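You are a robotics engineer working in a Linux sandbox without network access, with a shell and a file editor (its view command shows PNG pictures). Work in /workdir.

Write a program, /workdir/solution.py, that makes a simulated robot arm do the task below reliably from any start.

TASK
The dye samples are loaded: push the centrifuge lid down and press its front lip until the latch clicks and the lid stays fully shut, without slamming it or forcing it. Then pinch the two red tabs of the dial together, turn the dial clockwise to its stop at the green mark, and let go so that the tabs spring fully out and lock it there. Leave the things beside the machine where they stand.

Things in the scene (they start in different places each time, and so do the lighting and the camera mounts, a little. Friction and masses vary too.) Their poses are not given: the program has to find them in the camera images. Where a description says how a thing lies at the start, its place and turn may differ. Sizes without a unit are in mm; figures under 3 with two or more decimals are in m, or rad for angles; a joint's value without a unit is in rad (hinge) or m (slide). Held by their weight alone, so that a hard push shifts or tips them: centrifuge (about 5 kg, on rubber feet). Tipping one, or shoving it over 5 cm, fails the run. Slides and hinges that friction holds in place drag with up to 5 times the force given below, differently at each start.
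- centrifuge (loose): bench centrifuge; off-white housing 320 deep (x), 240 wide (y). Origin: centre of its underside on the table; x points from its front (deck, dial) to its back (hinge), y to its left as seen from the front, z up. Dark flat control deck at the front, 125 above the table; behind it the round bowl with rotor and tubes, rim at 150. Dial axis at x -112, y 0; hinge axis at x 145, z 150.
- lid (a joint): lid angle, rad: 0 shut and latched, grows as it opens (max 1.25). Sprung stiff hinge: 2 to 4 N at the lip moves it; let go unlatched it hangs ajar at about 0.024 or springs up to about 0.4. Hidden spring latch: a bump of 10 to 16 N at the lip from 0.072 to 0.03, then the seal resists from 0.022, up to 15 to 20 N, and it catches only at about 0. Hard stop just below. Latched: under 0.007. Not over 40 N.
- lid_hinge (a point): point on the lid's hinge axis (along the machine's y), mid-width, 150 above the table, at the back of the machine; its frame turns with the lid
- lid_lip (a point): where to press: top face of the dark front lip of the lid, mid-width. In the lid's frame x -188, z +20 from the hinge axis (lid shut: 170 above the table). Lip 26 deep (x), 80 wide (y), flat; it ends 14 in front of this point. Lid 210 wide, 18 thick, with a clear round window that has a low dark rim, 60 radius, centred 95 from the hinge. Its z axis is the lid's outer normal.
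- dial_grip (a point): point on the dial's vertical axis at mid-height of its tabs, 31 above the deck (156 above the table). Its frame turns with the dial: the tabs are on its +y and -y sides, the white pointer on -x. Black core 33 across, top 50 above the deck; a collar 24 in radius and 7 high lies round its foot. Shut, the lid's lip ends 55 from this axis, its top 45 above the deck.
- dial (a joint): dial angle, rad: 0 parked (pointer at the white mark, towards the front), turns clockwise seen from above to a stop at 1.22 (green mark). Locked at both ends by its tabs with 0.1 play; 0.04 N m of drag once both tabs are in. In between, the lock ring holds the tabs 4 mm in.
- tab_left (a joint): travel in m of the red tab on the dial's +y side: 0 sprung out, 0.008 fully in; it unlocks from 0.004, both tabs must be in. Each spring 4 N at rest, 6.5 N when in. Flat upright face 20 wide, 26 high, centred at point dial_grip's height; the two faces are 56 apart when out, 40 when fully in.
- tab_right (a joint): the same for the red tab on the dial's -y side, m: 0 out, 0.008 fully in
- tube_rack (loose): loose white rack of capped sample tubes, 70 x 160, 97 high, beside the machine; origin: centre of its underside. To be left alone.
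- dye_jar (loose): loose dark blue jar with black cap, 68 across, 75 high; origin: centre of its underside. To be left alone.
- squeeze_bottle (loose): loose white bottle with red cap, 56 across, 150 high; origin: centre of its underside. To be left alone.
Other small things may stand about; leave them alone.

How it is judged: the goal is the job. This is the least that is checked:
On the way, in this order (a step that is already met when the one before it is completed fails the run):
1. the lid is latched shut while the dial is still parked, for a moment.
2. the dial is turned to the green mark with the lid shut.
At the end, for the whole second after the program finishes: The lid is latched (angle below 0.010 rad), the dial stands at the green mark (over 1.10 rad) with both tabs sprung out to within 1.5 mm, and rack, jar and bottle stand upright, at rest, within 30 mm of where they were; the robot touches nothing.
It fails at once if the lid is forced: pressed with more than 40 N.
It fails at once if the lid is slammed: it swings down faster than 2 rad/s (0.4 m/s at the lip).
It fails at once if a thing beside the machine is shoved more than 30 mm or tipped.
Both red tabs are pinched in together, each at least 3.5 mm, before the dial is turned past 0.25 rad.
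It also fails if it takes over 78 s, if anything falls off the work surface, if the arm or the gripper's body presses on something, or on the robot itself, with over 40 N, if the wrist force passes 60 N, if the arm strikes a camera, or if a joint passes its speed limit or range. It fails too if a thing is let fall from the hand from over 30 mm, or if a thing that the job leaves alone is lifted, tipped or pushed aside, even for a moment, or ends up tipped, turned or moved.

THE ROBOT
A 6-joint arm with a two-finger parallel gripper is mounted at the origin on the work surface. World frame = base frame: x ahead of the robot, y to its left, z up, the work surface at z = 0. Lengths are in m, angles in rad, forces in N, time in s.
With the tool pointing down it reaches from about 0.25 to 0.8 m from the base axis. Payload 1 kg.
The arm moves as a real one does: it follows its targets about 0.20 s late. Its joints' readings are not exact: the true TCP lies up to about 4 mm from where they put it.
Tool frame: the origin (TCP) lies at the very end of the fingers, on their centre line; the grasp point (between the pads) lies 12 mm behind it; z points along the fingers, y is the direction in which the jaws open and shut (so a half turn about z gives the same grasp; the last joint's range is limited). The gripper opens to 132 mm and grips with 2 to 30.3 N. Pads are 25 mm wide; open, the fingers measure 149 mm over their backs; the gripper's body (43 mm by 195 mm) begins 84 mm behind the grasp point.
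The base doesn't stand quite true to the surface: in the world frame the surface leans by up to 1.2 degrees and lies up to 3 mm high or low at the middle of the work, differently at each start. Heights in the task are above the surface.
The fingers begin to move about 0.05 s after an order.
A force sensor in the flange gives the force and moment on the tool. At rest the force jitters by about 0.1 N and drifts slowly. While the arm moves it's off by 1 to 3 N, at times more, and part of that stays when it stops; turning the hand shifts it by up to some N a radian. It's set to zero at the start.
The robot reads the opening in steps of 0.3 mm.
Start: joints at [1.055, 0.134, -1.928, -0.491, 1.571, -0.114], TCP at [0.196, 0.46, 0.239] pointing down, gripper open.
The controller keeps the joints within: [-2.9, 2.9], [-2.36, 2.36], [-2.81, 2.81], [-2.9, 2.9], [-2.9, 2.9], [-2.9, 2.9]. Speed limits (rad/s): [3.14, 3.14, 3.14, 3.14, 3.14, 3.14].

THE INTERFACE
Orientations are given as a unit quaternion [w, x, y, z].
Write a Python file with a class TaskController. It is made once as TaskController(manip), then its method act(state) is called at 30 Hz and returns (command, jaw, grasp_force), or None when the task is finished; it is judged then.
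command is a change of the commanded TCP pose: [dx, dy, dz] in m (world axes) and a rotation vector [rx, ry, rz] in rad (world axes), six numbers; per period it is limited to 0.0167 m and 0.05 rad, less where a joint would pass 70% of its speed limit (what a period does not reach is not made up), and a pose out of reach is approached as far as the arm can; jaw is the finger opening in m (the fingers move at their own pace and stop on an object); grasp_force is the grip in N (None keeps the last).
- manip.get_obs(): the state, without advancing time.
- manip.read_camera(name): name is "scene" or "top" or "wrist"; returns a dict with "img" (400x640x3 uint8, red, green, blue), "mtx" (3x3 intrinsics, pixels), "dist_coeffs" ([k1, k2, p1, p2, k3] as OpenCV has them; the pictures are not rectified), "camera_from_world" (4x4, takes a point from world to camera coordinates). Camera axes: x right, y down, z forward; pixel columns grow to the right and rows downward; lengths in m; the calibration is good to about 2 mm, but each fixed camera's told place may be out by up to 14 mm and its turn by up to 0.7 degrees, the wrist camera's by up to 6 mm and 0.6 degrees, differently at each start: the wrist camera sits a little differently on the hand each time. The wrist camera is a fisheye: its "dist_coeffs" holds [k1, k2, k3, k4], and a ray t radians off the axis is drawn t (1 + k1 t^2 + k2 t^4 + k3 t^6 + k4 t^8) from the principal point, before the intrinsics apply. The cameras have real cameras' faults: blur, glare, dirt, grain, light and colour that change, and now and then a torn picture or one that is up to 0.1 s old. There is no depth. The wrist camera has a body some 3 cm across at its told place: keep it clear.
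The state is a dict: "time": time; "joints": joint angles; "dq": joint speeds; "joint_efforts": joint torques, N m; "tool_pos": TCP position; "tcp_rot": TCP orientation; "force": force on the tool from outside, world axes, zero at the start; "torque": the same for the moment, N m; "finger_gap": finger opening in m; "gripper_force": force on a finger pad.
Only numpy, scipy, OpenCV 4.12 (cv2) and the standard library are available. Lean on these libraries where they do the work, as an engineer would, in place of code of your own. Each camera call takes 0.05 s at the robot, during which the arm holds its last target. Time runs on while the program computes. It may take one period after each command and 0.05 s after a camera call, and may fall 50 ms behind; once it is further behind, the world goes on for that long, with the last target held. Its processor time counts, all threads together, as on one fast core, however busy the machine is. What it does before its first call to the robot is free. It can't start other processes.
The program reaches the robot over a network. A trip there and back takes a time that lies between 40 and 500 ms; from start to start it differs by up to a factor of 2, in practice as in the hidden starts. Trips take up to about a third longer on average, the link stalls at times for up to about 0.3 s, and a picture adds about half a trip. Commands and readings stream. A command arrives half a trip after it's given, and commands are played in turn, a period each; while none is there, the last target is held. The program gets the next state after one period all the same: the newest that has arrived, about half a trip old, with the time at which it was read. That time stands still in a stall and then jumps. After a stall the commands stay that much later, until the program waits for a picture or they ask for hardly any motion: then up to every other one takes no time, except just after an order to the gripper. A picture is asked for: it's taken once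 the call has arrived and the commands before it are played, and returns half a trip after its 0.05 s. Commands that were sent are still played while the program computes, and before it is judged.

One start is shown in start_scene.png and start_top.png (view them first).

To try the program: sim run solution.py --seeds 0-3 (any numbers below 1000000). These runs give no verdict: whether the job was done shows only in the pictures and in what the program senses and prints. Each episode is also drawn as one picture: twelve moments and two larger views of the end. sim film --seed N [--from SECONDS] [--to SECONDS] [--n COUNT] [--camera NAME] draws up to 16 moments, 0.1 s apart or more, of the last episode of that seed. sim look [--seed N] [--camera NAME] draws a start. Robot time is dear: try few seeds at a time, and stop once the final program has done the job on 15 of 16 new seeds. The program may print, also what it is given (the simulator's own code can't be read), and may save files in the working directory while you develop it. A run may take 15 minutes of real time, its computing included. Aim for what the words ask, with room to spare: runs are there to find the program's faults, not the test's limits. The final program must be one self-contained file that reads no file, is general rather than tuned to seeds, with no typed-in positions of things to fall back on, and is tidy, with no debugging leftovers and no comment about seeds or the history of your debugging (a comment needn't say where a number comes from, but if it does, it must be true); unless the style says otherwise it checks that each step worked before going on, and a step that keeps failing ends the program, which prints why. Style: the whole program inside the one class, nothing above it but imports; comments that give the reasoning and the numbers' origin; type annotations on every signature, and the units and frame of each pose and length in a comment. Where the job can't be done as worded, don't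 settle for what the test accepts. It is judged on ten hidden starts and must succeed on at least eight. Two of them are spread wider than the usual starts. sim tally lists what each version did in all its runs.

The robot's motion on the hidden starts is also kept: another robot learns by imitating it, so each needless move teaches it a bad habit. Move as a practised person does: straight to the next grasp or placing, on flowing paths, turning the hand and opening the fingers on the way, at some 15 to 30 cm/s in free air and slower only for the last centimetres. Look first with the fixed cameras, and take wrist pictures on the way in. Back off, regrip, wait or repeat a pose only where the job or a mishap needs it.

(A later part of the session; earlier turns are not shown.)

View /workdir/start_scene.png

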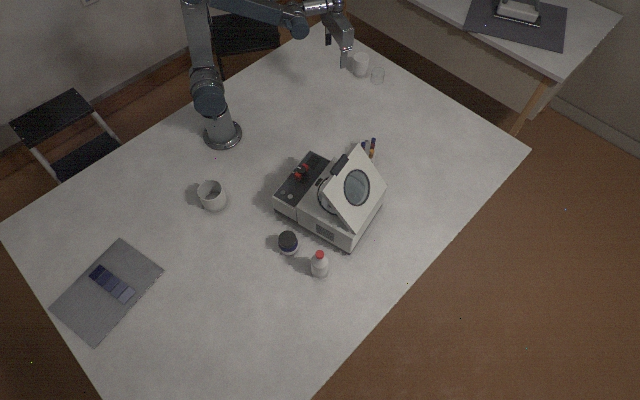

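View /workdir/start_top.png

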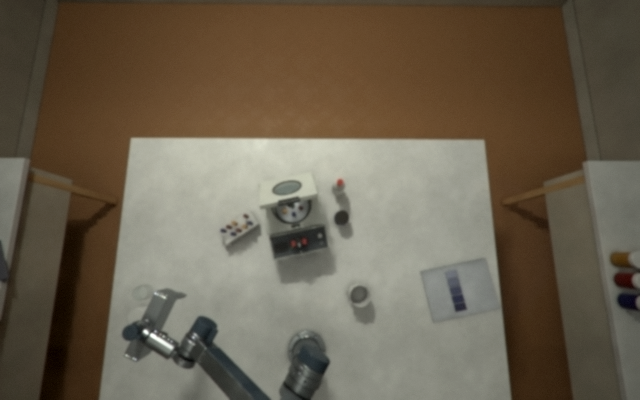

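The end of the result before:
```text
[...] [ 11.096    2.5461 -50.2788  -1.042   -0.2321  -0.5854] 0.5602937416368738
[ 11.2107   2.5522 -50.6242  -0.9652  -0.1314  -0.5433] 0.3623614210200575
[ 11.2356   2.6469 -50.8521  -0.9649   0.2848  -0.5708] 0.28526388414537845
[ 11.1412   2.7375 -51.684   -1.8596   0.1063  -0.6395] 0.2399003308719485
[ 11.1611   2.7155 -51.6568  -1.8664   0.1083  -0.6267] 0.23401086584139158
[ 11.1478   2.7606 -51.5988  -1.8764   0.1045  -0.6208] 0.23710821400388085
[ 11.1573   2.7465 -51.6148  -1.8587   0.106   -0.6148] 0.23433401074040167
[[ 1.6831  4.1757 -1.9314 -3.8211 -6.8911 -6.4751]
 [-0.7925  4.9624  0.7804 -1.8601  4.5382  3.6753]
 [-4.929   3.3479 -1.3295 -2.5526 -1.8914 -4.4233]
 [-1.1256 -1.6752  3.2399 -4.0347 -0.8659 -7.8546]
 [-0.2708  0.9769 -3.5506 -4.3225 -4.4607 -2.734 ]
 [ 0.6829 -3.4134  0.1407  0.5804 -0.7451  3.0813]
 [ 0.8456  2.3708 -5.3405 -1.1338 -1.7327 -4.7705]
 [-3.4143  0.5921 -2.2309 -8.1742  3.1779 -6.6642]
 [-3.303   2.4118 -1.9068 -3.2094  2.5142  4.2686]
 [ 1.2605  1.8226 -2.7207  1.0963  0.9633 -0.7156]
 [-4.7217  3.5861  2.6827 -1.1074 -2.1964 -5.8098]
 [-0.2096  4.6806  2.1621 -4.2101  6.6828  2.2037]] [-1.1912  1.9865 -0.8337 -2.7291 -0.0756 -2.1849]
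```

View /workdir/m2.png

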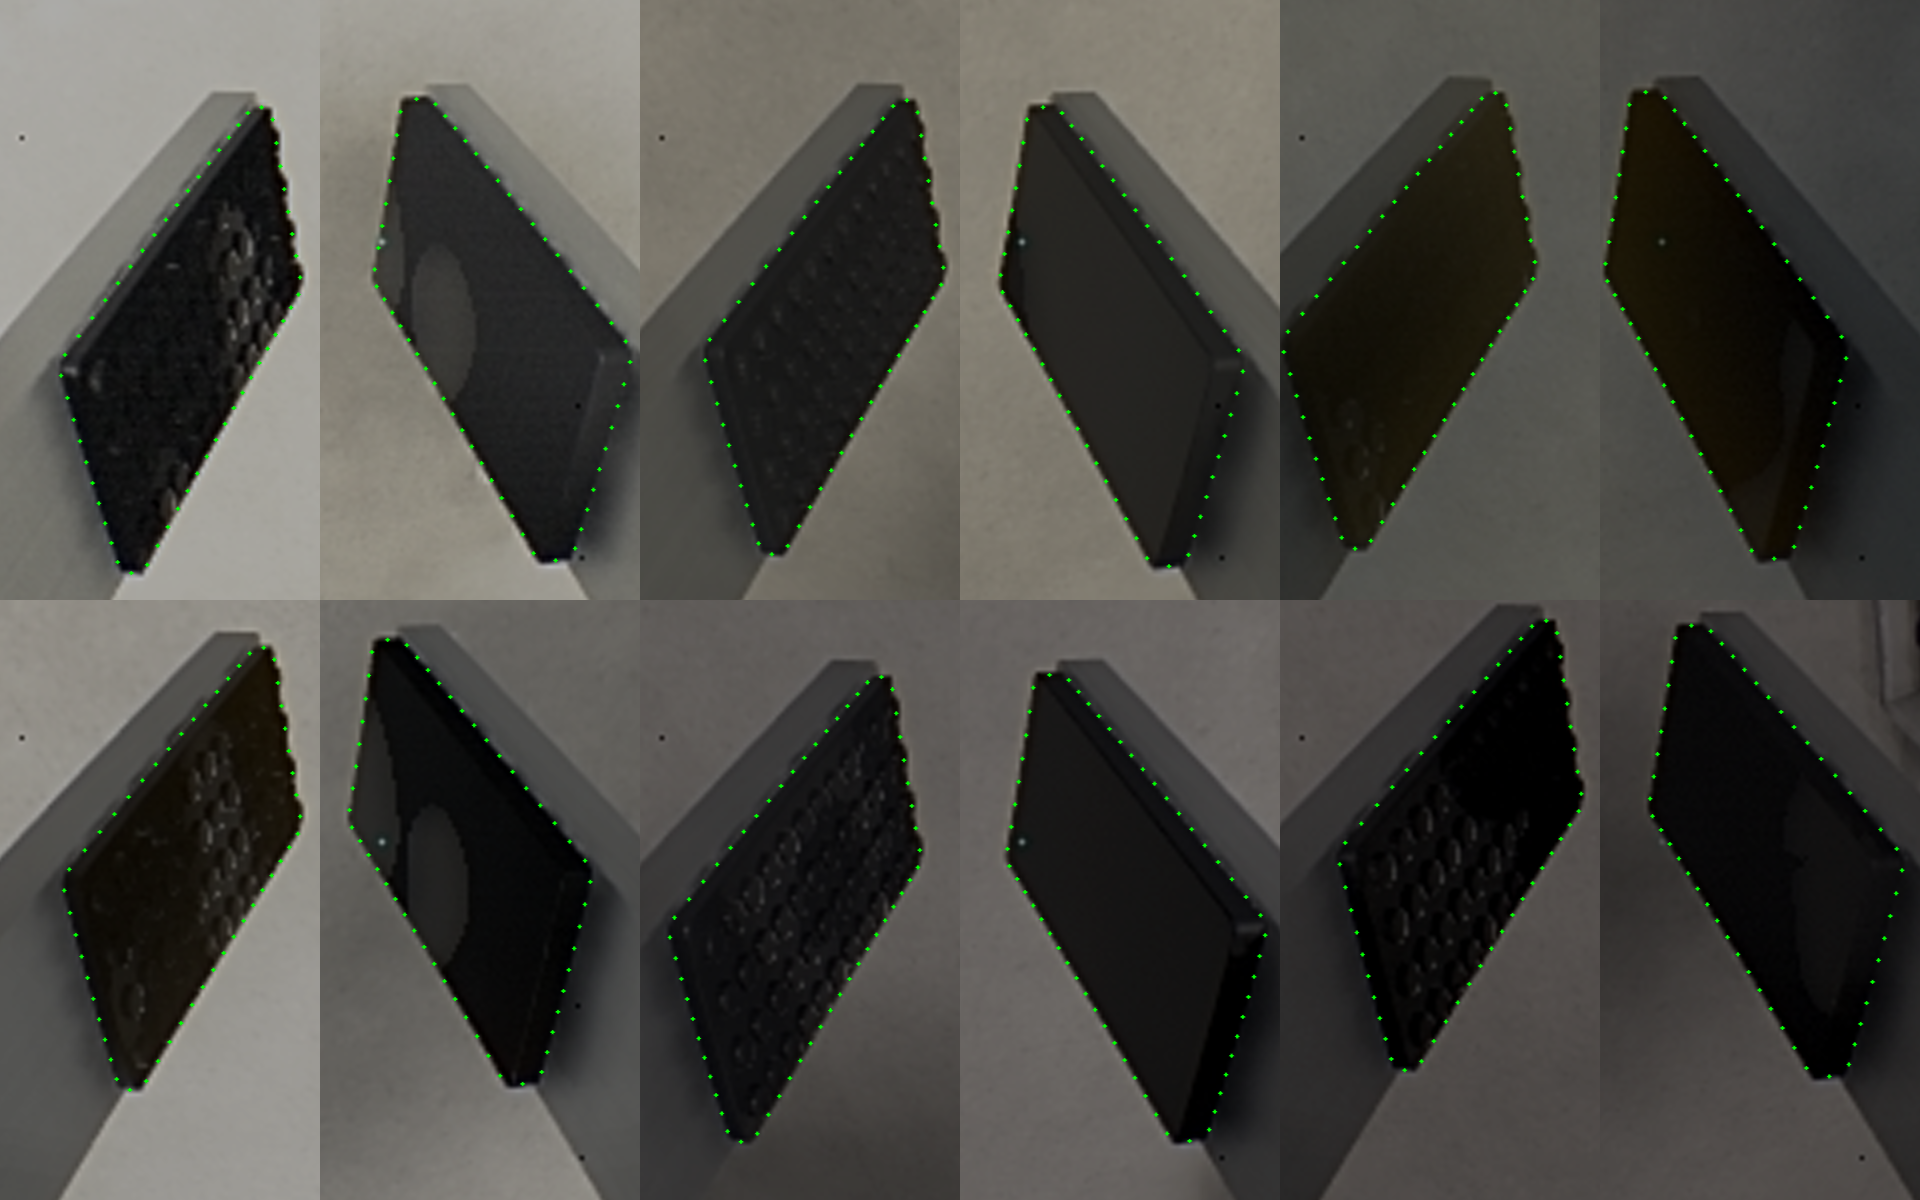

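```bash
cd /workdir; cat > solution.py <<'E'
import itertools
from typing import Any, Callable, Generator, Iterator, Optional, Sequence

import cv2
import numpy as np
from scipy.interpolate import BSpline
from scipy.optimize import approx_fprime
from scipy.spatial import ConvexHull
from scipy.spatial.transform import Rotation


class TaskController:
    """Shuts and latches the centrifuge's lid, then turns its dial to the green mark.

    The fixed cameras find the machine to about 2 cm. The wrist camera, calibrated on the finger
    pads, refines that above the lid and above the dial, and checks both results. Every camera is
    used the same way: the outlines of a few convex parts are fitted to the edges in its picture.

    Units: m, rad, N, s; px in pictures. Poses are 4x4 matrices. Frames:
      world    the robot's base, z up
      machine  centre of the centrifuge's underside, x from dial to hinge, z up
      lid      on the hinge axis, parallel to the machine frame when the lid is shut
      dial     on the dial's axis at table height, parallel to the machine frame when parked
      tool     at the TCP, z along the fingers, y across the jaws, camera on the +x side
    """

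    PERIOD = 1 / 30  # s
    TRIES = 3  # for each picture and each step

    # Layout of the estimate: the machine's pose (world, m and rad), lid and dial angle (rad), the
    # tabs' travel (m), and the error of the wrist camera's mount (camera frame, m and rad).
    X, Y, Z, TILT_X, TILT_Y, YAW, LID, DIAL, TAB_LEFT, TAB_RIGHT = range(10)
    MOUNT_SHIFT, MOUNT_TURN = slice(10, 13), slice(13, 16)
    # Frames that parts are fixed in, in the order of _frames().
    ON_MACHINE, ON_LID, ON_DIAL, ON_TAB_LEFT, ON_TAB_RIGHT, ON_FINGER_A, ON_FINGER_B = range(7)
    # How a part differs from what surrounds it. A PLAIN part only hides others.
    PLAIN, DARK, LIGHT, RED = range(4)

    # From the task's description.
    HINGE = np.array([0.145, 0.0, 0.150])  # m, machine frame
    DIAL_AXIS = np.array([-0.112, 0.0, 0.0])  # m, machine frame
    LID_MAX = 1.25  # rad
    DIAL_STOP = 1.22  # rad

    # The upright fingers meet the tilted lid with the near edge of their 25 mm wide tips. That
    # edge is kept 9 mm from the lip's end, so the tips lie flat on the lip once the lid is shut.
    PUSH_POINT = np.array([-0.193, 0.0, 0.020])  # m, lid frame
    TIP_HALF_WIDTH = 0.0125  # m
    # The seal takes up to 20 N and the hinge 4 N more; 40 N counts as forcing.
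    PRESS_FORCE = 27.0  # N
    PRESS_LEAN = 0.00015  # m/N

    GRIP_HEIGHT = 0.146  # m, TCP in the machine frame: the tabs span 0.143 to 0.169
    HOVER_HEIGHT = 0.197  # m, TCP in the machine frame: 22 mm above the dial's top
    JAW_AROUND_TABS = 0.070  # m: 7 mm clear of each sprung-out tab
    JAW_PINCH = 0.036  # m: under the 40 mm of the fully pressed tabs, so the grip force acts
    PINCH_FORCE = 16.0  # N: well over a tab spring's 6.5 N

    FREE_SPEED = 0.28  # m/s
    ACCELERATION = 0.5  # m/s^2

    def __init__(self, manip: Any) -> None:
        self.manip = manip
        self.parts = self._model()
        self.estimate = np.zeros(16)
        # Standard deviations of a mount that is out by up to 6 mm and 0.6 degrees.
        self.covariance = np.diag([0.0] * 10 + [0.003] * 3 + [0.005] * 3) ** 2
        self.state: dict = {}
        self.steps: Optional[Iterator[None]] = None
        self.position = np.zeros(3)  # commanded TCP position, m, world
        self.heading = Rotation.identity()  # commanded TCP orientation, world
        self.jaw = 0.0  # commanded opening, m
        self.camera_from_tool = np.eye(4)  # as told, m
        self.force_zero = np.zeros(3)  # the sensor's reading without contact, N, world

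    def act(self, state: dict) -> Optional[tuple[np.ndarray, float, float]]:
        """Advances the job by one period and returns the change of the commanded pose."""
        self.state = state
        if self.steps is None:
            self.position = np.array(state["tool_pos"])
            self.heading = Rotation.from_quat(state["tcp_rot"], scalar_first=True)
            self.jaw = state["finger_gap"]
            self.steps = self._job()
        position, heading = self.position, self.heading
        try:
            next(self.steps)
        except StopIteration:
            return None
        except RuntimeError as reason:
            print(f"Giving up: {reason}")
            return None
        turn = (self.heading * heading.inv()).as_rotvec()
        return np.r_[self.position - position, turn], self.jaw, self.PINCH_FORCE

    # ---------------------------------------------------------------- the job

    def _job(self) -> Iterator[None]:
        """The whole task. Like every generator here, it yields once per command."""
        self._look("wrist", self._calibrate_wrist, "the finger pads")
        self._look("top", self._find_from_above, "the centrifuge")
        self._look("scene", self._find_lid, "the centrifuge's lid")

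        for attempt in range(self.TRIES):
            yield from self._go_above_lid()
            self._look("wrist", self._refine_lid, "the lid")
            yield from self._swing_lid_down()
            yield from self._press_lid(self.PRESS_FORCE + 3.0 * attempt)
            yield from self._go_above_dial()
            self._look("wrist", self._refine_dial, "the dial")
            # Midway between latched (under 0.007) and hanging ajar (0.024).
            if self.estimate[self.LID] < 0.015:
                break
            print(f"The lid has not latched: it stands at {self.estimate[self.LID]:.3f} rad.")
        else:
            raise RuntimeError("the lid does not latch")

        for _ in range(self.TRIES):
            if (yield from self._pinch_tabs()):
                yield from self._turn_dial()
            yield from self._let_go()
            self._look("wrist", self._inspect_dial, "the dial")
            angle, travel = self.estimate[self.DIAL], self.estimate[[self.TAB_LEFT, self.TAB_RIGHT]].max()
            # The lock's play is 0.1 rad; short of it the ring holds the tabs 4 mm in.
            if angle > self.DIAL_STOP - 0.1 and travel < 0.002:
                print(f"Done: the lid is latched and the dial locked at {angle:.2f} rad.")
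                return
            print(f"The dial has not locked: {angle:.2f} rad, tabs {1000 * travel:.1f} mm in.")
        raise RuntimeError("the dial does not lock at the green mark")

    def _go_above_lid(self) -> Iterator[None]:
        """One curve to just above and behind the lip, closing the fingers on the way."""
        # The lip's end is the lid's highest point; the margins cover the fixed cameras' error.
        goal = self._push_position(self.estimate[self.LID]) + self._machine()[:3, :3] @ [0.02, 0.0, 0.04]
        # Gain the height early, so that the fingers pass over the lid's corner.
        rise = self.position + 0.2 * (goal - self.position)
        rise[2] = max(goal[2], self.position[2])
        self.jaw = 0.0
        yield from self._follow(self._curve([self.position, rise, goal]), self.FREE_SPEED, self._upright(0.0))
        yield from self._hold(0.25)

    def _swing_lid_down(self) -> Iterator[None]:
        """Drops behind the lip and leads it along its arc, through the latch's bump."""
        self.force_zero = np.array(self.state["force"])
        lid = self.estimate[self.LID]
        # The curve joins the arc 0.04 rad (8 mm) before the lip, already heading along it.
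        lead_in = self._curve([self.position, self._push_position(lid + 0.16), self._push_position(lid + 0.04)])
        angles = np.linspace(lid + 0.04, 0.0, 120)[1:]
        arc = np.array([self._push_position(angle) for angle in angles])
        arc += np.outer(np.interp(angles, [0.0, 0.05, 0.075], [16.0, 12.0, 0.0]), self._lean())
        # Gentle at the first touch and at the latch; 0.16 m/s between is 0.8 rad/s, slamming is 2.
        speeds = np.where(angles > lid - 0.03, 0.07, np.where(angles < 0.08, 0.025, 0.16))
        path, limits = np.vstack([lead_in, arc]), np.r_[np.full(len(lead_in), 0.16), speeds]
        for _ in self._follow(path, limits, self._upright(0.0)):
            yield
            if np.linalg.norm(self._force()) > self.PRESS_FORCE:
                break

    def _press_lid(self, goal: float) -> Iterator[None]:
        """Presses the lip down with `goal` N."""
        up = self._machine()[:3, 2]
        pressed = 0
        for _ in range(round(6.0 / self.PERIOD)):
            force = self._force()
            push = force @ up
            sideways = force - push * up
            pressed += push > goal - 2.0
            if pressed > 3:
                return
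            descent = np.clip(0.0003 * (goal + 2.0 - push), -0.01, 0.005)
            self.position = self.position + self.PERIOD * (descent * (4000 * self._lean() - up) + 0.0002 * sideways)
            yield

    def _go_above_dial(self) -> Iterator[None]:
        """Lifts off the lip and crosses to above the dial, opening the fingers on the way."""
        goal = self._on_dial_axis(self.HOVER_HEIGHT)
        rise = np.r_[self.position[:2], goal[2]]
        start_height = self.position[2]
        for _ in self._follow(self._curve([self.position, rise, rise, goal]), 0.18, self._upright(0.0)):
            # The fingers stay shut until they have left the lip, so as not to rub on it.
            if self.position[2] > start_height + 0.022:
                self.jaw = self.JAW_AROUND_TABS
            yield
        yield from self._hold(0.25)

    def _pinch_tabs(self) -> Generator[None, None, bool]:
        """Lowers the fingers beside the tabs and pinches them. Returns whether both went in."""
        self.force_zero = np.array(self.state["force"])
        goal = self._on_dial_axis(self.GRIP_HEIGHT)
        path = self._curve([self.position, self._on_dial_axis(self.HOVER_HEIGHT - 0.015), goal])
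        for _ in self._follow(path, 0.10, self._upright(self.estimate[self.DIAL])):
            yield
            if self._force()[2] > 12.0:
                print("The fingers met something on the way down to the tabs.")
                return False
        yield from self._hold(0.1)
        self.jaw = self.JAW_PINCH
        for _ in range(round(3.0 / self.PERIOD)):
            self._give_way()
            yield
            # A tab travels 8 mm at most, so a gap of 42 mm or less has each in by 6 mm or more.
            if 0.038 < self.state["finger_gap"] < 0.042 and self.state["gripper_force"] > 5.0:
                return True
        print(f"The tabs did not go in: the fingers are {1000 * self.state['finger_gap']:.1f} mm apart.")
        return False

    def _turn_dial(self) -> Iterator[None]:
        """Turns the pinched dial clockwise to its stop."""
        start, end = self.estimate[self.DIAL], self.DIAL_STOP + 0.03
        count = round((0.4 + abs(end - start)) / self.PERIOD)
        for share in np.arange(1, count + 1) / count:
            self.estimate[self.DIAL] = start + (end - start) * self._ease(share)
            self.heading = self._upright(self.estimate[self.DIAL])
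            self._give_way()
            yield
        yield from self._hold(0.4)

    def _let_go(self) -> Iterator[None]:
        """Opens the fingers so that the tabs spring out, then lifts the hand clear."""
        self.jaw = self.JAW_AROUND_TABS - 0.004
        for _ in range(round(2.0 / self.PERIOD)):
            yield
            if self.state["finger_gap"] > 0.058:
                break
        else:
            raise RuntimeError("the fingers do not open")
        path = np.linspace(self.position, self._on_dial_axis(self.HOVER_HEIGHT + 0.01), 20)
        yield from self._follow(path, 0.15, self.heading)
        yield from self._hold(0.2)

    # ---------------------------------------------------------------- motion

    def _follow(self, path: np.ndarray, limits: Any, heading: Rotation) -> Iterator[None]:
        """Runs along `path` (m, world) from rest to rest, turning to `heading` on the way.

        `limits` is the top speed in m/s, one for all points of the path or one for each.
        """
        distance = np.r_[0.0, np.cumsum(np.linalg.norm(np.diff(path, axis=0), axis=1) + 1e-9)]
        marks = np.linspace(0.0, distance[-1], 400)
        top = np.interp(marks, distance, np.broadcast_to(limits, len(path)))
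        top[[0, -1]] = 0.0
        # The fastest speed from which every limit, ahead or behind, is within the acceleration.
        speed = np.sqrt((top ** 2 + 2 * self.ACCELERATION * np.abs(marks - marks[:, None])).min(axis=1))
        times = np.r_[0.0, np.cumsum(2 * np.diff(marks) / (speed[1:] + speed[:-1]))]
        start = self.heading
        turn = (heading * start.inv()).as_rotvec()
        # An eased turn peaks at 1.5 times its mean rate: this keeps it under 1.2 rad/s.
        count = int(np.ceil(max(times[-1], 1.25 * np.linalg.norm(turn)) / self.PERIOD))
        for share in np.arange(1, count + 1) / count:
            along = np.interp(share * times[-1], times, marks)
            self.position = np.array([np.interp(along, distance, axis) for axis in path.T])
            self.heading = Rotation.from_rotvec(self._ease(share) * turn) * start
            yield

    def _hold(self, duration: float) -> Iterator[None]:
        """Keeps the target for `duration` s, to let the arm, which runs 0.2 s late, arrive."""
        for _ in range(round(duration / self.PERIOD)):
            yield

    def _give_way(self) -> None:
        """Shifts the hand with any level force, which centres it on the pinched dial."""
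        level = self._force() * [1.0, 1.0, 0.0]
        size = np.linalg.norm(level)
        # The sensor is off by about 3 N in motion; only what exceeds that is contact.
        if size > 3.0:
            self.position = self.position + self.PERIOD * 0.0002 * (1.0 - 3.0 / size) * level

    def _force(self) -> np.ndarray:
        """Contact force on the tool: N, world."""
        return self.state["force"] - self.force_zero

    def _lean(self) -> np.ndarray:
        """Level shift of the target per N of downward push: m/N, world."""
        outward = self.position * [1.0, 1.0, 0.0]
        return -self.PRESS_LEAN * outward / np.linalg.norm(outward)

    def _upright(self, dial: float) -> Rotation:
        """Tool orientation (world): fingers down, jaws across the tabs of a dial at `dial` rad."""
        return Rotation.from_matrix(self._machine()[:3, :3]) * Rotation.from_euler("xz", [np.pi, -dial])

    def _push_position(self, lid: float) -> np.ndarray:
        """TCP position (m, world) that touches the lip of a lid at `lid` rad."""
        edge = self._pose(self.HINGE, [0.0, lid, 0.0]) @ np.r_[self.PUSH_POINT, 1.0]
        return (self._machine() @ (edge + [self.TIP_HALF_WIDTH, 0.0, 0.0, 0.0]))[:3]

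    def _on_dial_axis(self, height: float) -> np.ndarray:
        """Point (m, world) on the dial's axis, `height` m above the table."""
        return (self._machine() @ np.r_[self.DIAL_AXIS[:2], height, 1.0])[:3]

    @staticmethod
    def _curve(corners: Sequence[np.ndarray]) -> np.ndarray:
        """Points of the Bezier curve with these control points (m, world)."""
        count = len(corners)
        return BSpline([0.0] * count + [1.0] * count, np.array(corners), count - 1)(np.linspace(0.0, 1.0, 60))

    @staticmethod
    def _ease(share: float) -> float:
        """Maps 0..1 to 0..1, starting and ending at rest."""
        return share * share * (3.0 - 2.0 * share)

    # ---------------------------------------------------------------- what each picture is for

    def _look(self, camera: str, interpret: Callable[[dict], bool], subject: str) -> None:
        """Takes pictures until `interpret` accepts one; a rejected one leaves the estimate as it was."""
        estimate, covariance = self.estimate, self.covariance
        for _ in range(self.TRIES):
            self.estimate, self.covariance = estimate.copy(), covariance.copy()
            view = dict(self.manip.read_camera(camera), wrist=camera == "wrist")
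            self.state = self.manip.get_obs()
            if interpret(view):
                return
        raise RuntimeError(f"the {camera} camera cannot make out {subject}")

    def _calibrate_wrist(self, view: dict) -> bool:
        """Finds how the camera really sits on the hand from where it sees the pads."""
        turn = Rotation.from_quat(self.state["tcp_rot"], scalar_first=True).as_rotvec()
        self.camera_from_tool = view["camera_from_world"] @ self._pose(self.state["tool_pos"], turn)
        shifts = np.arange(-0.008, 0.0081, 0.002)
        self._search(view, ["pad"], {self.MOUNT_SHIFT.start: shifts, self.MOUNT_SHIFT.start + 1: shifts}, 2.5)
        return self._fit(view, ["pad"], (10, 6, 3, 2)) > 0.6

    def _find_from_above(self, view: dict) -> bool:
        """Searches the arm's reach for a dark rectangle of the deck's size with red in its middle."""
        cell = 0.004  # m, of a plan of the table at the deck's height: rows along x, columns along y
        xs, ys = np.arange(0.1, 0.9, cell), np.arange(-0.6, 0.6, cell)
        plan = np.stack(np.meshgrid(xs, ys, [0.125], [1.0], indexing="ij"), axis=-1).reshape(-1, 4)
        # Over this camera's narrow part of the picture the lens's distortion is below a cell.
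        rays = plan @ (view["mtx"] @ view["camera_from_world"][:3]).T
        pixels = (rays[:, :2] / rays[:, 2:]).reshape(len(xs), len(ys), 2).astype(np.float32)
        colour = cv2.remap(view["img"], pixels, None, cv2.INTER_LINEAR, borderMode=cv2.BORDER_REPLICATE)
        # Logarithms make the contrasts independent of the exposure.
        colour = np.log(colour.astype(np.float32) + 10.0)
        grey, red = colour.mean(axis=2), colour[..., 0] - colour[..., 1]
        red = np.maximum(cv2.GaussianBlur(red, (0, 0), 0.015 / cell) - cv2.GaussianBlur(red, (0, 0), 0.04 / cell), 0.0)

        dx, dy = cell * np.mgrid[-36:37, -36:37]
        found = []
        for yaw in np.radians(np.arange(-80.0, 81.0, 5.0)):  # the front faces the robot
            # Distance outside the deck's plate, 88 x 224 mm.
            outside = np.maximum(np.abs(dx * np.cos(yaw) + dy * np.sin(yaw)) - 0.044,
                                 np.abs(dy * np.cos(yaw) - dx * np.sin(yaw)) - 0.112)
            plate, border = (outside < 0.0) & (outside > -0.02), (outside > 0.0) & (outside < 0.015)
            score = red * cv2.filter2D(grey, -1, border / border.sum() - plate / plate.sum())
            row, column = np.unravel_index(score.argmax(), score.shape)
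            found.append((score[row, column], xs[row], ys[column], yaw))
        _, x, y, yaw = max(found)
        # The plate's centre is 109 mm in front of the machine's.
        self.estimate[[self.X, self.Y, self.YAW]] = x + 0.109 * np.cos(yaw), y + 0.109 * np.sin(yaw), yaw
        self.estimate[self.LID] = self.LID_MAX
        self._loosen({self.X: 0.02, self.Y: 0.02, self.YAW: 0.1})
        return self._fit(view, ["deck"], (4, 3, 2)) > 0.5

    def _find_lid(self, view: dict) -> bool:
        """Finds the machine again from the side, where the lid's angle shows."""
        from_above = self.estimate[:2].copy()
        # Each fixed camera may misplace the machine by over 2 cm.
        shifts = np.arange(-0.04, 0.041, 0.005)
        self._search(view, ["deck", "button", "tab"], {self.X: shifts, self.Y: shifts}, 1.0)
        self._loosen({self.X: 0.02, self.Y: 0.02, self.LID: 0.1})
        self.estimate[self.LID] = 0.75
        self._search(view, ["rim", "window", "lip"], {self.LID: np.arange(-0.75, 0.51, 0.025)}, 1.0)
        support = self._fit(view, ["deck", "button", "tab", "rim", "window", "lip"], (3, 2, 2))
        self.estimate[:2] = (self.estimate[:2] + from_above) / 2
        return support > 0.5

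    def _refine_lid(self, view: dict) -> bool:
        """From above the lip: the machine's full pose and the lid's angle."""
        # The surface lies up to 3 mm high or low and leans by up to 0.02 rad.
        self._loosen({self.X: 0.015, self.Y: 0.015, self.Z: 0.003, self.TILT_X: 0.01, self.TILT_Y: 0.01,
                      self.YAW: 0.03, self.LID: 0.05})
        shifts = np.arange(-0.03, 0.031, 0.004)
        self._search(view, ["deck", "rim", "lip"], {self.X: shifts, self.Y: shifts}, 3.0)
        return self._fit(view, ["deck", "button", "rim", "window", "lip"], (12, 8, 4, 3, 2)) > 0.5

    def _refine_dial(self, view: dict) -> bool:
        """From above the dial: where its axis is, and whether the lid has stayed shut."""
        # The arm's own error differs a little from place to place.
        self._loosen({self.X: 0.0015, self.Y: 0.0015, self.Z: 0.001, self.YAW: 0.004, self.DIAL: 0.03})
        self.estimate[self.LID] = 0.0
        self.covariance[self.LID, :] = self.covariance[:, self.LID] = 0.0
        if self._fit(view, ["deck", "button", "tab"], (8, 4, 2)) < 0.5:
            return False
        self._loosen({self.LID: 0.03})
        self._search(view, ["rim", "window", "lip"], {self.LID: np.arange(0.0, 0.5, 0.015)}, 2.0)
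        return self._fit(view, ["rim", "window", "lip"], (6, 3, 2)) > 0.4

    def _inspect_dial(self, view: dict) -> bool:
        """After letting go: the dial's angle and the travel of its tabs."""
        self._loosen({self.X: 0.0015, self.Y: 0.0015, self.Z: 0.001, self.YAW: 0.004})
        if self._fit(view, ["deck", "button", "lip"], (8, 4, 2)) < 0.4:
            return False
        self._loosen({self.DIAL: 0.1, self.TAB_LEFT: 0.003, self.TAB_RIGHT: 0.003})
        angles = np.arange(0.0, self.DIAL_STOP + 0.03, 0.04)
        self._search(view, ["tab"], {self.DIAL: angles - self.estimate[self.DIAL]}, 3.0)
        return self._fit(view, ["tab"], (10, 6, 3, 2)) > 0.4

    # ---------------------------------------------------------------- fitting outlines to a picture

    def _model(self) -> list[tuple[str, int, int, np.ndarray]]:
        """The convex parts as (name, frame, look, corners in m in that frame), nearest first.

        All cameras look down, so one order of depth serves for all. Sizes below are in mm: those
        the task doesn't give were measured in wrist pictures.
        """
        def box(x: Sequence[float], y: Sequence[float], z: Sequence[float]) -> np.ndarray:
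            return np.array(list(itertools.product(x, y, z))) / 1000

        def disc(x: float, y: float, radius: float, z: Sequence[float]) -> np.ndarray:
            angles = np.radians(np.arange(10, 360, 20))  # the window's rim has 18 sides
            return np.vstack([box([x + radius * np.cos(a)], [y + radius * np.sin(a)], z) for a in angles])

        lip = np.vstack([box([-199, -179], [-36.2, 36.2], [18, 19.7]), box([-201, -188], [-39, 39], [6, 18])])
        return [
            # A finger's frame is the tool's, moved across to the face of its pad.
            ("pad", self.ON_FINGER_A, self.DARK, box([-11.2, 11.2], [-0.5, 2.8], [-51.4, -1.5])),
            ("pad", self.ON_FINGER_B, self.DARK, box([-11.2, 11.2], [-0.7, -2.8], [-51.4, -1.5])),
            ("finger", self.ON_FINGER_A, self.PLAIN, box([-13, 13], [2, 10], [-90, 1])),
            ("finger", self.ON_FINGER_B, self.PLAIN, box([-13, 13], [-2, -10], [-90, 1])),
            ("lip", self.ON_LID, self.DARK, lip),
            ("window", self.ON_LID, self.LIGHT, disc(-95, 0, 52.5, [21])),
            ("rim", self.ON_LID, self.DARK, disc(-95, 0, 57.4, [18, 22])),
            ("lid", self.ON_LID, self.PLAIN, box([-190, 0], [-105, 105], [0, 18])),
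            ("core", self.ON_DIAL, self.PLAIN, disc(0, 0, 17, [135, 175])),
            ("tab", self.ON_TAB_LEFT, self.RED, box([-9.6, 9.6], [12, 27.8], [143, 169])),
            ("tab", self.ON_TAB_RIGHT, self.RED, box([-9.6, 9.6], [-12, -27.8], [143, 169])),
            ("bowl", self.ON_MACHINE, self.PLAIN, box([-52, 160], [-120, 120], [125, 150])),
            ("button", self.ON_MACHINE, self.LIGHT, disc(-99.8, -87.4, 9.3, [129.3])),
            ("deck", self.ON_MACHINE, self.DARK, box([-152.3, -64.8], [-112.3, 112.3], [124.5])),
        ]

    @staticmethod
    def _pose(shift: Sequence[float], turn: Sequence[float] = (0.0, 0.0, 0.0)) -> np.ndarray:
        """4x4 pose from a shift (m) and a rotation vector (rad), both in the parent frame."""
        pose = np.eye(4)
        pose[:3, :3], pose[:3, 3] = cv2.Rodrigues(np.array(turn, dtype=float))[0], shift
        return pose

    def _machine(self, estimate: Optional[np.ndarray] = None) -> np.ndarray:
        """The machine's pose in the world (m) by `estimate`, or by the present one."""
        e = self.estimate if estimate is None else estimate
        return self._pose(e[:3], [e[self.TILT_X], e[self.TILT_Y], 0.0]) @ self._pose(np.zeros(3), [0.0, 0.0, e[self.YAW]])

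    def _frames(self, view: dict, e: np.ndarray) -> np.ndarray:
        """Poses (m) of the parts' frames in the camera's frame, by the estimate `e`."""
        mount = self._pose(e[self.MOUNT_SHIFT], e[self.MOUNT_TURN]) if view["wrist"] else np.eye(4)
        machine = mount @ view["camera_from_world"] @ self._machine(e)
        lid = machine @ self._pose(self.HINGE, [0.0, e[self.LID], 0.0])
        dial = machine @ self._pose(self.DIAL_AXIS, [0.0, 0.0, -e[self.DIAL]])
        tool, half_gap = mount @ self.camera_from_tool, self.state["finger_gap"] / 2
        sliding = np.array([dial, dial, tool, tool])
        sliding[:, :, 3] += sliding[:, :, 1] * [[-e[self.TAB_LEFT]], [e[self.TAB_RIGHT]], [half_gap], [-half_gap]]
        return np.array([machine, lid, dial, *sliding])

    def _project(self, view: dict, e: np.ndarray, frames: np.ndarray, points: np.ndarray) -> np.ndarray:
        """Pixels of `points` (m, each in its own one of `frames`), by the estimate `e`."""
        poses = self._frames(view, e)[frames]
        rays = np.einsum("nij,nj->ni", poses[:, :3, :3], points) + poses[:, :3, 3]
        if view["wrist"]:
            return cv2.fisheye.distortPoints((rays[:, :2] / rays[:, 2:])[None], view["mtx"], view["dist_coeffs"])[0]
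        return cv2.projectPoints(rays, np.zeros(3), np.zeros(3), view["mtx"], view["dist_coeffs"])[0][:, 0]

    def _outline(self, view: dict, names: Sequence[str]) -> tuple[np.ndarray, ...]:
        """Points along the visible outlines of the named parts.

        Returns each point's frame, place (m, in that frame), look, pixel and outward normal.
        """
        poses = self._frames(view, self.estimate)
        focal = view["mtx"][0, 0]
        spacing, margin = (6.0, 2.5) if view["wrist"] else (2.0, 0.5)  # px
        nearer, rows = [], []
        for name, frame, look, corners in self.parts:
            if frame >= self.ON_FINGER_A and not view["wrist"]:
                continue
            rays = corners @ poses[frame, :3, :3].T + poses[frame, :3, 3]
            flat = focal * rays[:, :2] / rays[:, 2:]
            hull = ConvexHull(flat)
            if name in names:
                ring = np.r_[hull.vertices, hull.vertices[0]]
                length = np.r_[0.0, np.cumsum(np.linalg.norm(np.diff(flat[ring], axis=0), axis=1))]
                marks = np.arange(spacing / 2, length[-1], spacing)
                side = np.searchsorted(length, marks) - 1
                step = corners[ring[side + 1]] - corners[ring[side]]
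                points = corners[ring[side]] + step * ((marks - length[side]) / np.diff(length)[side])[:, None]
                rays = points @ poses[frame, :3, :3].T + poses[frame, :3, 3]
                spots = np.c_[focal * rays[:, :2] / rays[:, 2:], np.ones(len(rays))]
                seen = np.ones(len(points), dtype=bool)
                for cover in nearer:
                    seen &= (spots @ cover.T).max(axis=1) > margin
                rows.append(np.c_[np.full((len(points), 2), (frame, look)), points, step][seen])
            if look != self.LIGHT:  # window and button lie within the parts that carry them
                nearer.append(hull.equations)
        table = np.vstack(rows)
        if not len(table):
            raise RuntimeError("the centrifuge is hidden from the camera")
        frames, looks, points = table[:, 0].astype(int), table[:, 1].astype(int), table[:, 2:5]
        pixels = self._project(view, self.estimate, frames, points)
        along = self._project(view, self.estimate, frames, points + 0.01 * table[:, 5:]) - pixels
        normals = along[:, ::-1] * [1.0, -1.0] / np.linalg.norm(along, axis=1, keepdims=True)
        inside = ((pixels > 3) & (pixels < np.array(view["img"].shape[1::-1]) - 4)).all(axis=1)
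        return frames[inside], points[inside], looks[inside], pixels[inside], normals[inside]

    def _edge_strength(self, image: np.ndarray, looks: np.ndarray, normals: np.ndarray,
                       pixels: np.ndarray) -> tuple[np.ndarray, np.ndarray]:
        """How much the picture looks like each outline point's edge at its row of `pixels`.

        Returns the step in grey levels over 1 px along the normal, and the brightness there.
        """
        inner, outer = (cv2.remap(image, (pixels + side * normals[:, None]).astype(np.float32), None,
                                  cv2.INTER_LINEAR, borderMode=cv2.BORDER_REPLICATE) for side in (-0.5, 0.5))
        weights = np.zeros((4, 3))  # of red, green and blue, so that an edge of that look is positive
        weights[self.DARK], weights[self.LIGHT], weights[self.RED] = 1 / 3, -1 / 3, (-1.0, 0.5, 0.5)
        return np.einsum("nkc,nc->nk", outer - inner, weights[looks]), (outer + inner).mean(axis=2) / 2 + 10.0

    def _search(self, view: dict, names: Sequence[str], changes: dict[int, np.ndarray], blur: float) -> None:
        """Tries all combinations of `changes` to the estimate (m or rad) and keeps the best.

        `blur` (px) widens the picture's edges so that the grid can't step over them.
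        """
        frames, points, looks, _, normals = self._outline(view, names)
        if not len(points):
            return
        grid = np.array(list(itertools.product(*changes.values())))
        candidates = np.tile(self.estimate, (len(grid), 1))
        candidates[:, list(changes)] += grid
        pixels = np.stack([self._project(view, e, frames, points) for e in candidates], axis=1)
        image = cv2.GaussianBlur(view["img"].astype(np.float32), (0, 0), blur)
        step, brightness = self._edge_strength(image, looks, normals, pixels)
        # Saturating the contrast lets many fair edges outvote a few strong ones.
        self.estimate = candidates[np.tanh(5.0 * blur * step / brightness).sum(axis=0).argmax()]

    def _fit(self, view: dict, names: Sequence[str], reaches: Sequence[float]) -> float:
        """Updates estimate and covariance from the edges near the named parts' outlines.

        An iterated Kalman update with one round for each of `reaches`, the distance in px over
        which edges are sought. Returns the share of outline points that end up on an edge.
        """
        image = cv2.GaussianBlur(view["img"].astype(np.float32), (0, 0), 0.8)
        prior = self.estimate.copy()
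        for reach in reaches:
            frames, points, looks, pixels, normals = self._outline(view, names)
            if len(points) < 10:
                return 0.0
            offsets = np.arange(-reach - 0.5, reach + 0.6, 0.25)
            step, brightness = self._edge_strength(image, looks, normals, pixels[:, None] + offsets[:, None] * normals[:, None])
            peak = (step[:, 1:-1] >= step[:, :-2]) & (step[:, 1:-1] > step[:, 2:]) & (step[:, 1:-1] > 1.0)
            # Of several edges prefer the near one and the one of high relative contrast.
            merit = peak * (step / brightness * np.exp(-0.5 * (offsets / reach) ** 2))[:, 1:-1]
            found, offset = merit.max(axis=1) > 0.015, offsets[1:-1][merit.argmax(axis=1)]

            slopes = approx_fprime(self.estimate, lambda e: (self._project(view, e, frames, points) * normals).sum(axis=1), 1e-6)
            from_prior = offset + slopes @ (self.estimate - prior)
            miss = offset
            for scale in (reach, reach / 2, reach / 4, reach / 4):
                # Cauchy weights drop stray edges. Neighbouring points err alike, so each counts
                # as good to 2 px only, though it is found to about 0.3 px.
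                weight = found / (1.0 + (miss / scale) ** 2) / 2.0 ** 2
                information = slopes.T @ (weight[:, None] * slopes)
                covariance = np.linalg.solve(np.eye(len(prior)) + self.covariance @ information, self.covariance)
                change = covariance @ slopes.T @ (weight * from_prior)
                miss = from_prior - slopes @ change
            self.estimate = prior + change
        self.covariance = covariance
        return float(np.mean(found & (np.abs(miss) < 1.0)))

    def _loosen(self, deviations: dict[int, float]) -> None:
        """Adds uncertainty (standard deviations, m or rad) to entries of the estimate."""
        for index, deviation in deviations.items():
            self.covariance[index, index] += deviation ** 2
E
cat > dev/off.py <<'E'
import sys,pickle,glob,time,cv2,numpy as np
sys.path.insert(0,'.'); from solution import TaskController as TC
np.set_printoptions(precision=1,suppress=True,linewidth=190)
cv2.setNumThreads(1)
class Dbg(TC):
    sup=None
    def _fit(s,v,n,r):
        x=super()._fit(v,n,r); s.sup=(s.sup or [])+[round(x,2)]; s.last=s._outline(v,n)[3]; return x
def draw(c,img,k,half,pix=None):
    pix=c.last if pix is None else pix
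    ctr=(pix.min(0)+pix.max(0))/2; M=np.array([[k,0,half-k*ctr[0]],[0,k,half-k*ctr[1]]])
    im=cv2.warpAffine(img,M,(2*half,2*half),flags=cv2.INTER_CUBIC)
    for u in pix: cv2.circle(im,tuple(((u*k+M[:,2])*16).astype(int).tolist()),16,(0,255,0),-1,cv2.LINE_AA,4)
    return im
if __name__=='__main__':
  O=[]
  for f in sorted(glob.glob('data/g_*.pkl')):
    d=pickle.load(open(f,'rb'))
    for sfx in ['','2']:
        c=Dbg(None); c.state=d['st']; t=[time.process_time()]
        c._calibrate_wrist(dict(d['wrist'],wrist=True)); t.append(time.process_time())
        c._find_from_above(dict(d['top'+sfx],wrist=False)); t.append(time.process_time()); e=c.estimate[[0,1,5]]*1000; a=draw(c,d['top'+sfx]['img'],3,150)
        c._find_lid(dict(d['scene'+sfx],wrist=False)); t.append(time.process_time()); b=draw(c,d['scene'+sfx]['img'],2.4,150)
        print(c.sup,e,c.estimate[[0,1,5,6]]*1000,c.estimate[10:]*1000,np.diff(t)*1000//1)
    O.append(np.hstack([a,b]))
  cv2.imwrite('m.png',np.vstack([np.hstack(O[i:i+3]) for i in range(0,12,3)])[:,:,::-1])
E
OMP_NUM_THREADS=1 python3 dev/off.py
```

View /workdir/m.png

```text
[0.98, 0.95, 0.92] [566.9 -52.2 -38.9] [555.3 -49.6 -46.6 988.1] [ 0.9  4.7 -2.3 -0.9 -2.1 -5.1] [ 93. 380. 145.]
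[0.98, 0.95, 0.9] [566.9 -52.2 -38.9] [555.3 -49.6 -46.1 989.3] [ 0.9  4.7 -2.3 -0.9 -2.1 -5.1] [ 52. 345. 147.]
[0.95, 0.65, 0.96] [562.5 -39.5  19.9] [552.8 -34.6  22.2 993.1] [-0.3  5.4  0.4  0.4  1.2  2.7] [ 73. 387. 160.]
[0.95, 0.7, 0.96] [561.3 -38.7  30. ] [552.3 -34.3  22.6 991.4] [-0.3  5.4  0.4  0.4  1.2  2.7] [ 61. 351. 150.]
[0.97, 0.92, 0.92] [587.9  65.4 -47.9] [596.4  55.5 -51.1 941.7] [-4.9  3.7 -1.7 -0.7 -1.5 -3.6] [ 53. 336. 141.]
[0.97, 0.97, 0.95] [587.9  65.7 -45.4] [596.4  55.6 -50.8 941.2] [-4.9  3.7 -1.7 -0.7 -1.5 -3.6] [ 48. 325. 142.]
[0.99, 0.96, 0.89] [ 527.     2.2 -308.1] [ 521.8    5.6 -290.5 1124.1] [-0.8 -1.1  2.7 -0.1 -1.4 -4.4] [ 52. 334. 124.]
[0.99, 0.96, 0.9] [ 526.6    1.6 -315.1] [ 521.6    5.3 -291.4 1123.2] [-0.8 -1.1  2.7 -0.1 -1.4 -4.4] [ 47. 352. 162.]
[0.99, 0.68, 0.91] [ 550.3   -3.  -208.2] [ 549.4    0.2 -193.1  945.6] [-0.7  1.4 -4.  -1.5 -1.9 -2.3] [ 50. 344. 167.]
[0.99, 0.63, 0.92] [ 550.8   -3.2 -207. ] [ 549.7    0.2 -193.1  943.9] [-0.7  1.4 -4.  -1.5 -1.9 -2.3] [ 57. 358. 155.]
[0.99, 0.88, 0.97] [528.1 110.9 250.8] [526.1 108.  264.2 946.2] [ 0.4 -3.4 -0.2 -0.   0.3  2. ] [ 57. 343. 166.]
[0.99, 0.87, 0.98] [528.2 110.3 248.5] [526.1 107.7 263.9 946.9] [ 0.4 -3.4 -0.2 -0.   0.3  2. ] [ 59. 369. 135.]
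[0.99, 0.92, 0.88] [ 573.6  -19.6 -197.4] [ 575.2  -14.2 -192.8  891.1] [ 0.7  2.2 -5.5 -2.1 -0.6 -3.4] [ 71. 409. 171.]
[0.99, 0.88, 0.9] [ 573.5  -19.1 -190.3] [ 575.1  -14.  -190.2  890.8] [ 0.7  2.2 -5.5 -2.1 -0.6 -3.4] [ 56. 339. 135.]
[0.98, 0.83, 0.95] [ 529.    -0.1 -235.8] [ 523.3    6.7 -234.2 1044. ] [-2.6  1.6 -2.8 -1.  -0.4 -3.5] [ 55. 360. 147.]
[0.98, 0.83, 0.95] [ 528.9   -0.6 -238.2] [ 523.3    6.4 -235.4 1043.6] [-2.6  1.6 -2.8 -1.  -0.4 -3.5] [ 57. 403. 159.]
[0.99, 0.92, 0.9] [558.7  73.8 251.5] [568.3  71.7 257.5 975.1] [-3.3  2.8 -2.3 -0.9  2.   3.1] [ 60. 411. 133.]
[0.99, 0.93, 0.9] [559.1  73.2 250.7] [568.4  71.5 257.6 974.4] [-3.3  2.8 -2.3 -0.9  2.   3.1] [ 47. 349. 164.]
[0.97, 0.95, 0.92] [601.2  33.2 703.6] [ 590.4   35.1  703.3 1026.4] [ 1.4  1.8 -3.1  0.6 -0.1 -0.6] [ 57. 315. 126.]
[0.97, 0.91, 0.92] [601.7  32.3 700.4] [ 590.6   34.7  703.6 1026.2] [ 1.4  1.8 -3.1  0.6 -0.1 -0.6] [ 42. 306. 140.]
[1.0, 0.95, 0.24] [ 558.5   21.1 -260.8] [ 565.6    4.6 -256.6  848.9] [-4.7  3.8  2.3 -0.1 -1.7 -3.8] [ 58. 359. 160.]
[1.0, 0.91, 0.25] [ 558.6   21.2 -261. ] [ 565.8    4.9 -257.   846.4] [-4.7  3.8  2.3 -0.1 -1.7 -3.8] [ 57. 359. 135.]
[1.0, 0.88, 0.94] [ 544.9  -37.2 -331.2] [ 547.6  -41.6 -312.4  942.4] [ 0.5  5.3  1.7 -0.2  2.2  2.1] [ 44. 331. 157.]
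[1.0, 0.85, 0.94] [ 545.6  -35.9 -320.9] [ 548.   -40.9 -311.5  941.4] [ 0.5  5.3  1.7 -0.2  2.2  2.1] [ 54. 357. 144.]
```

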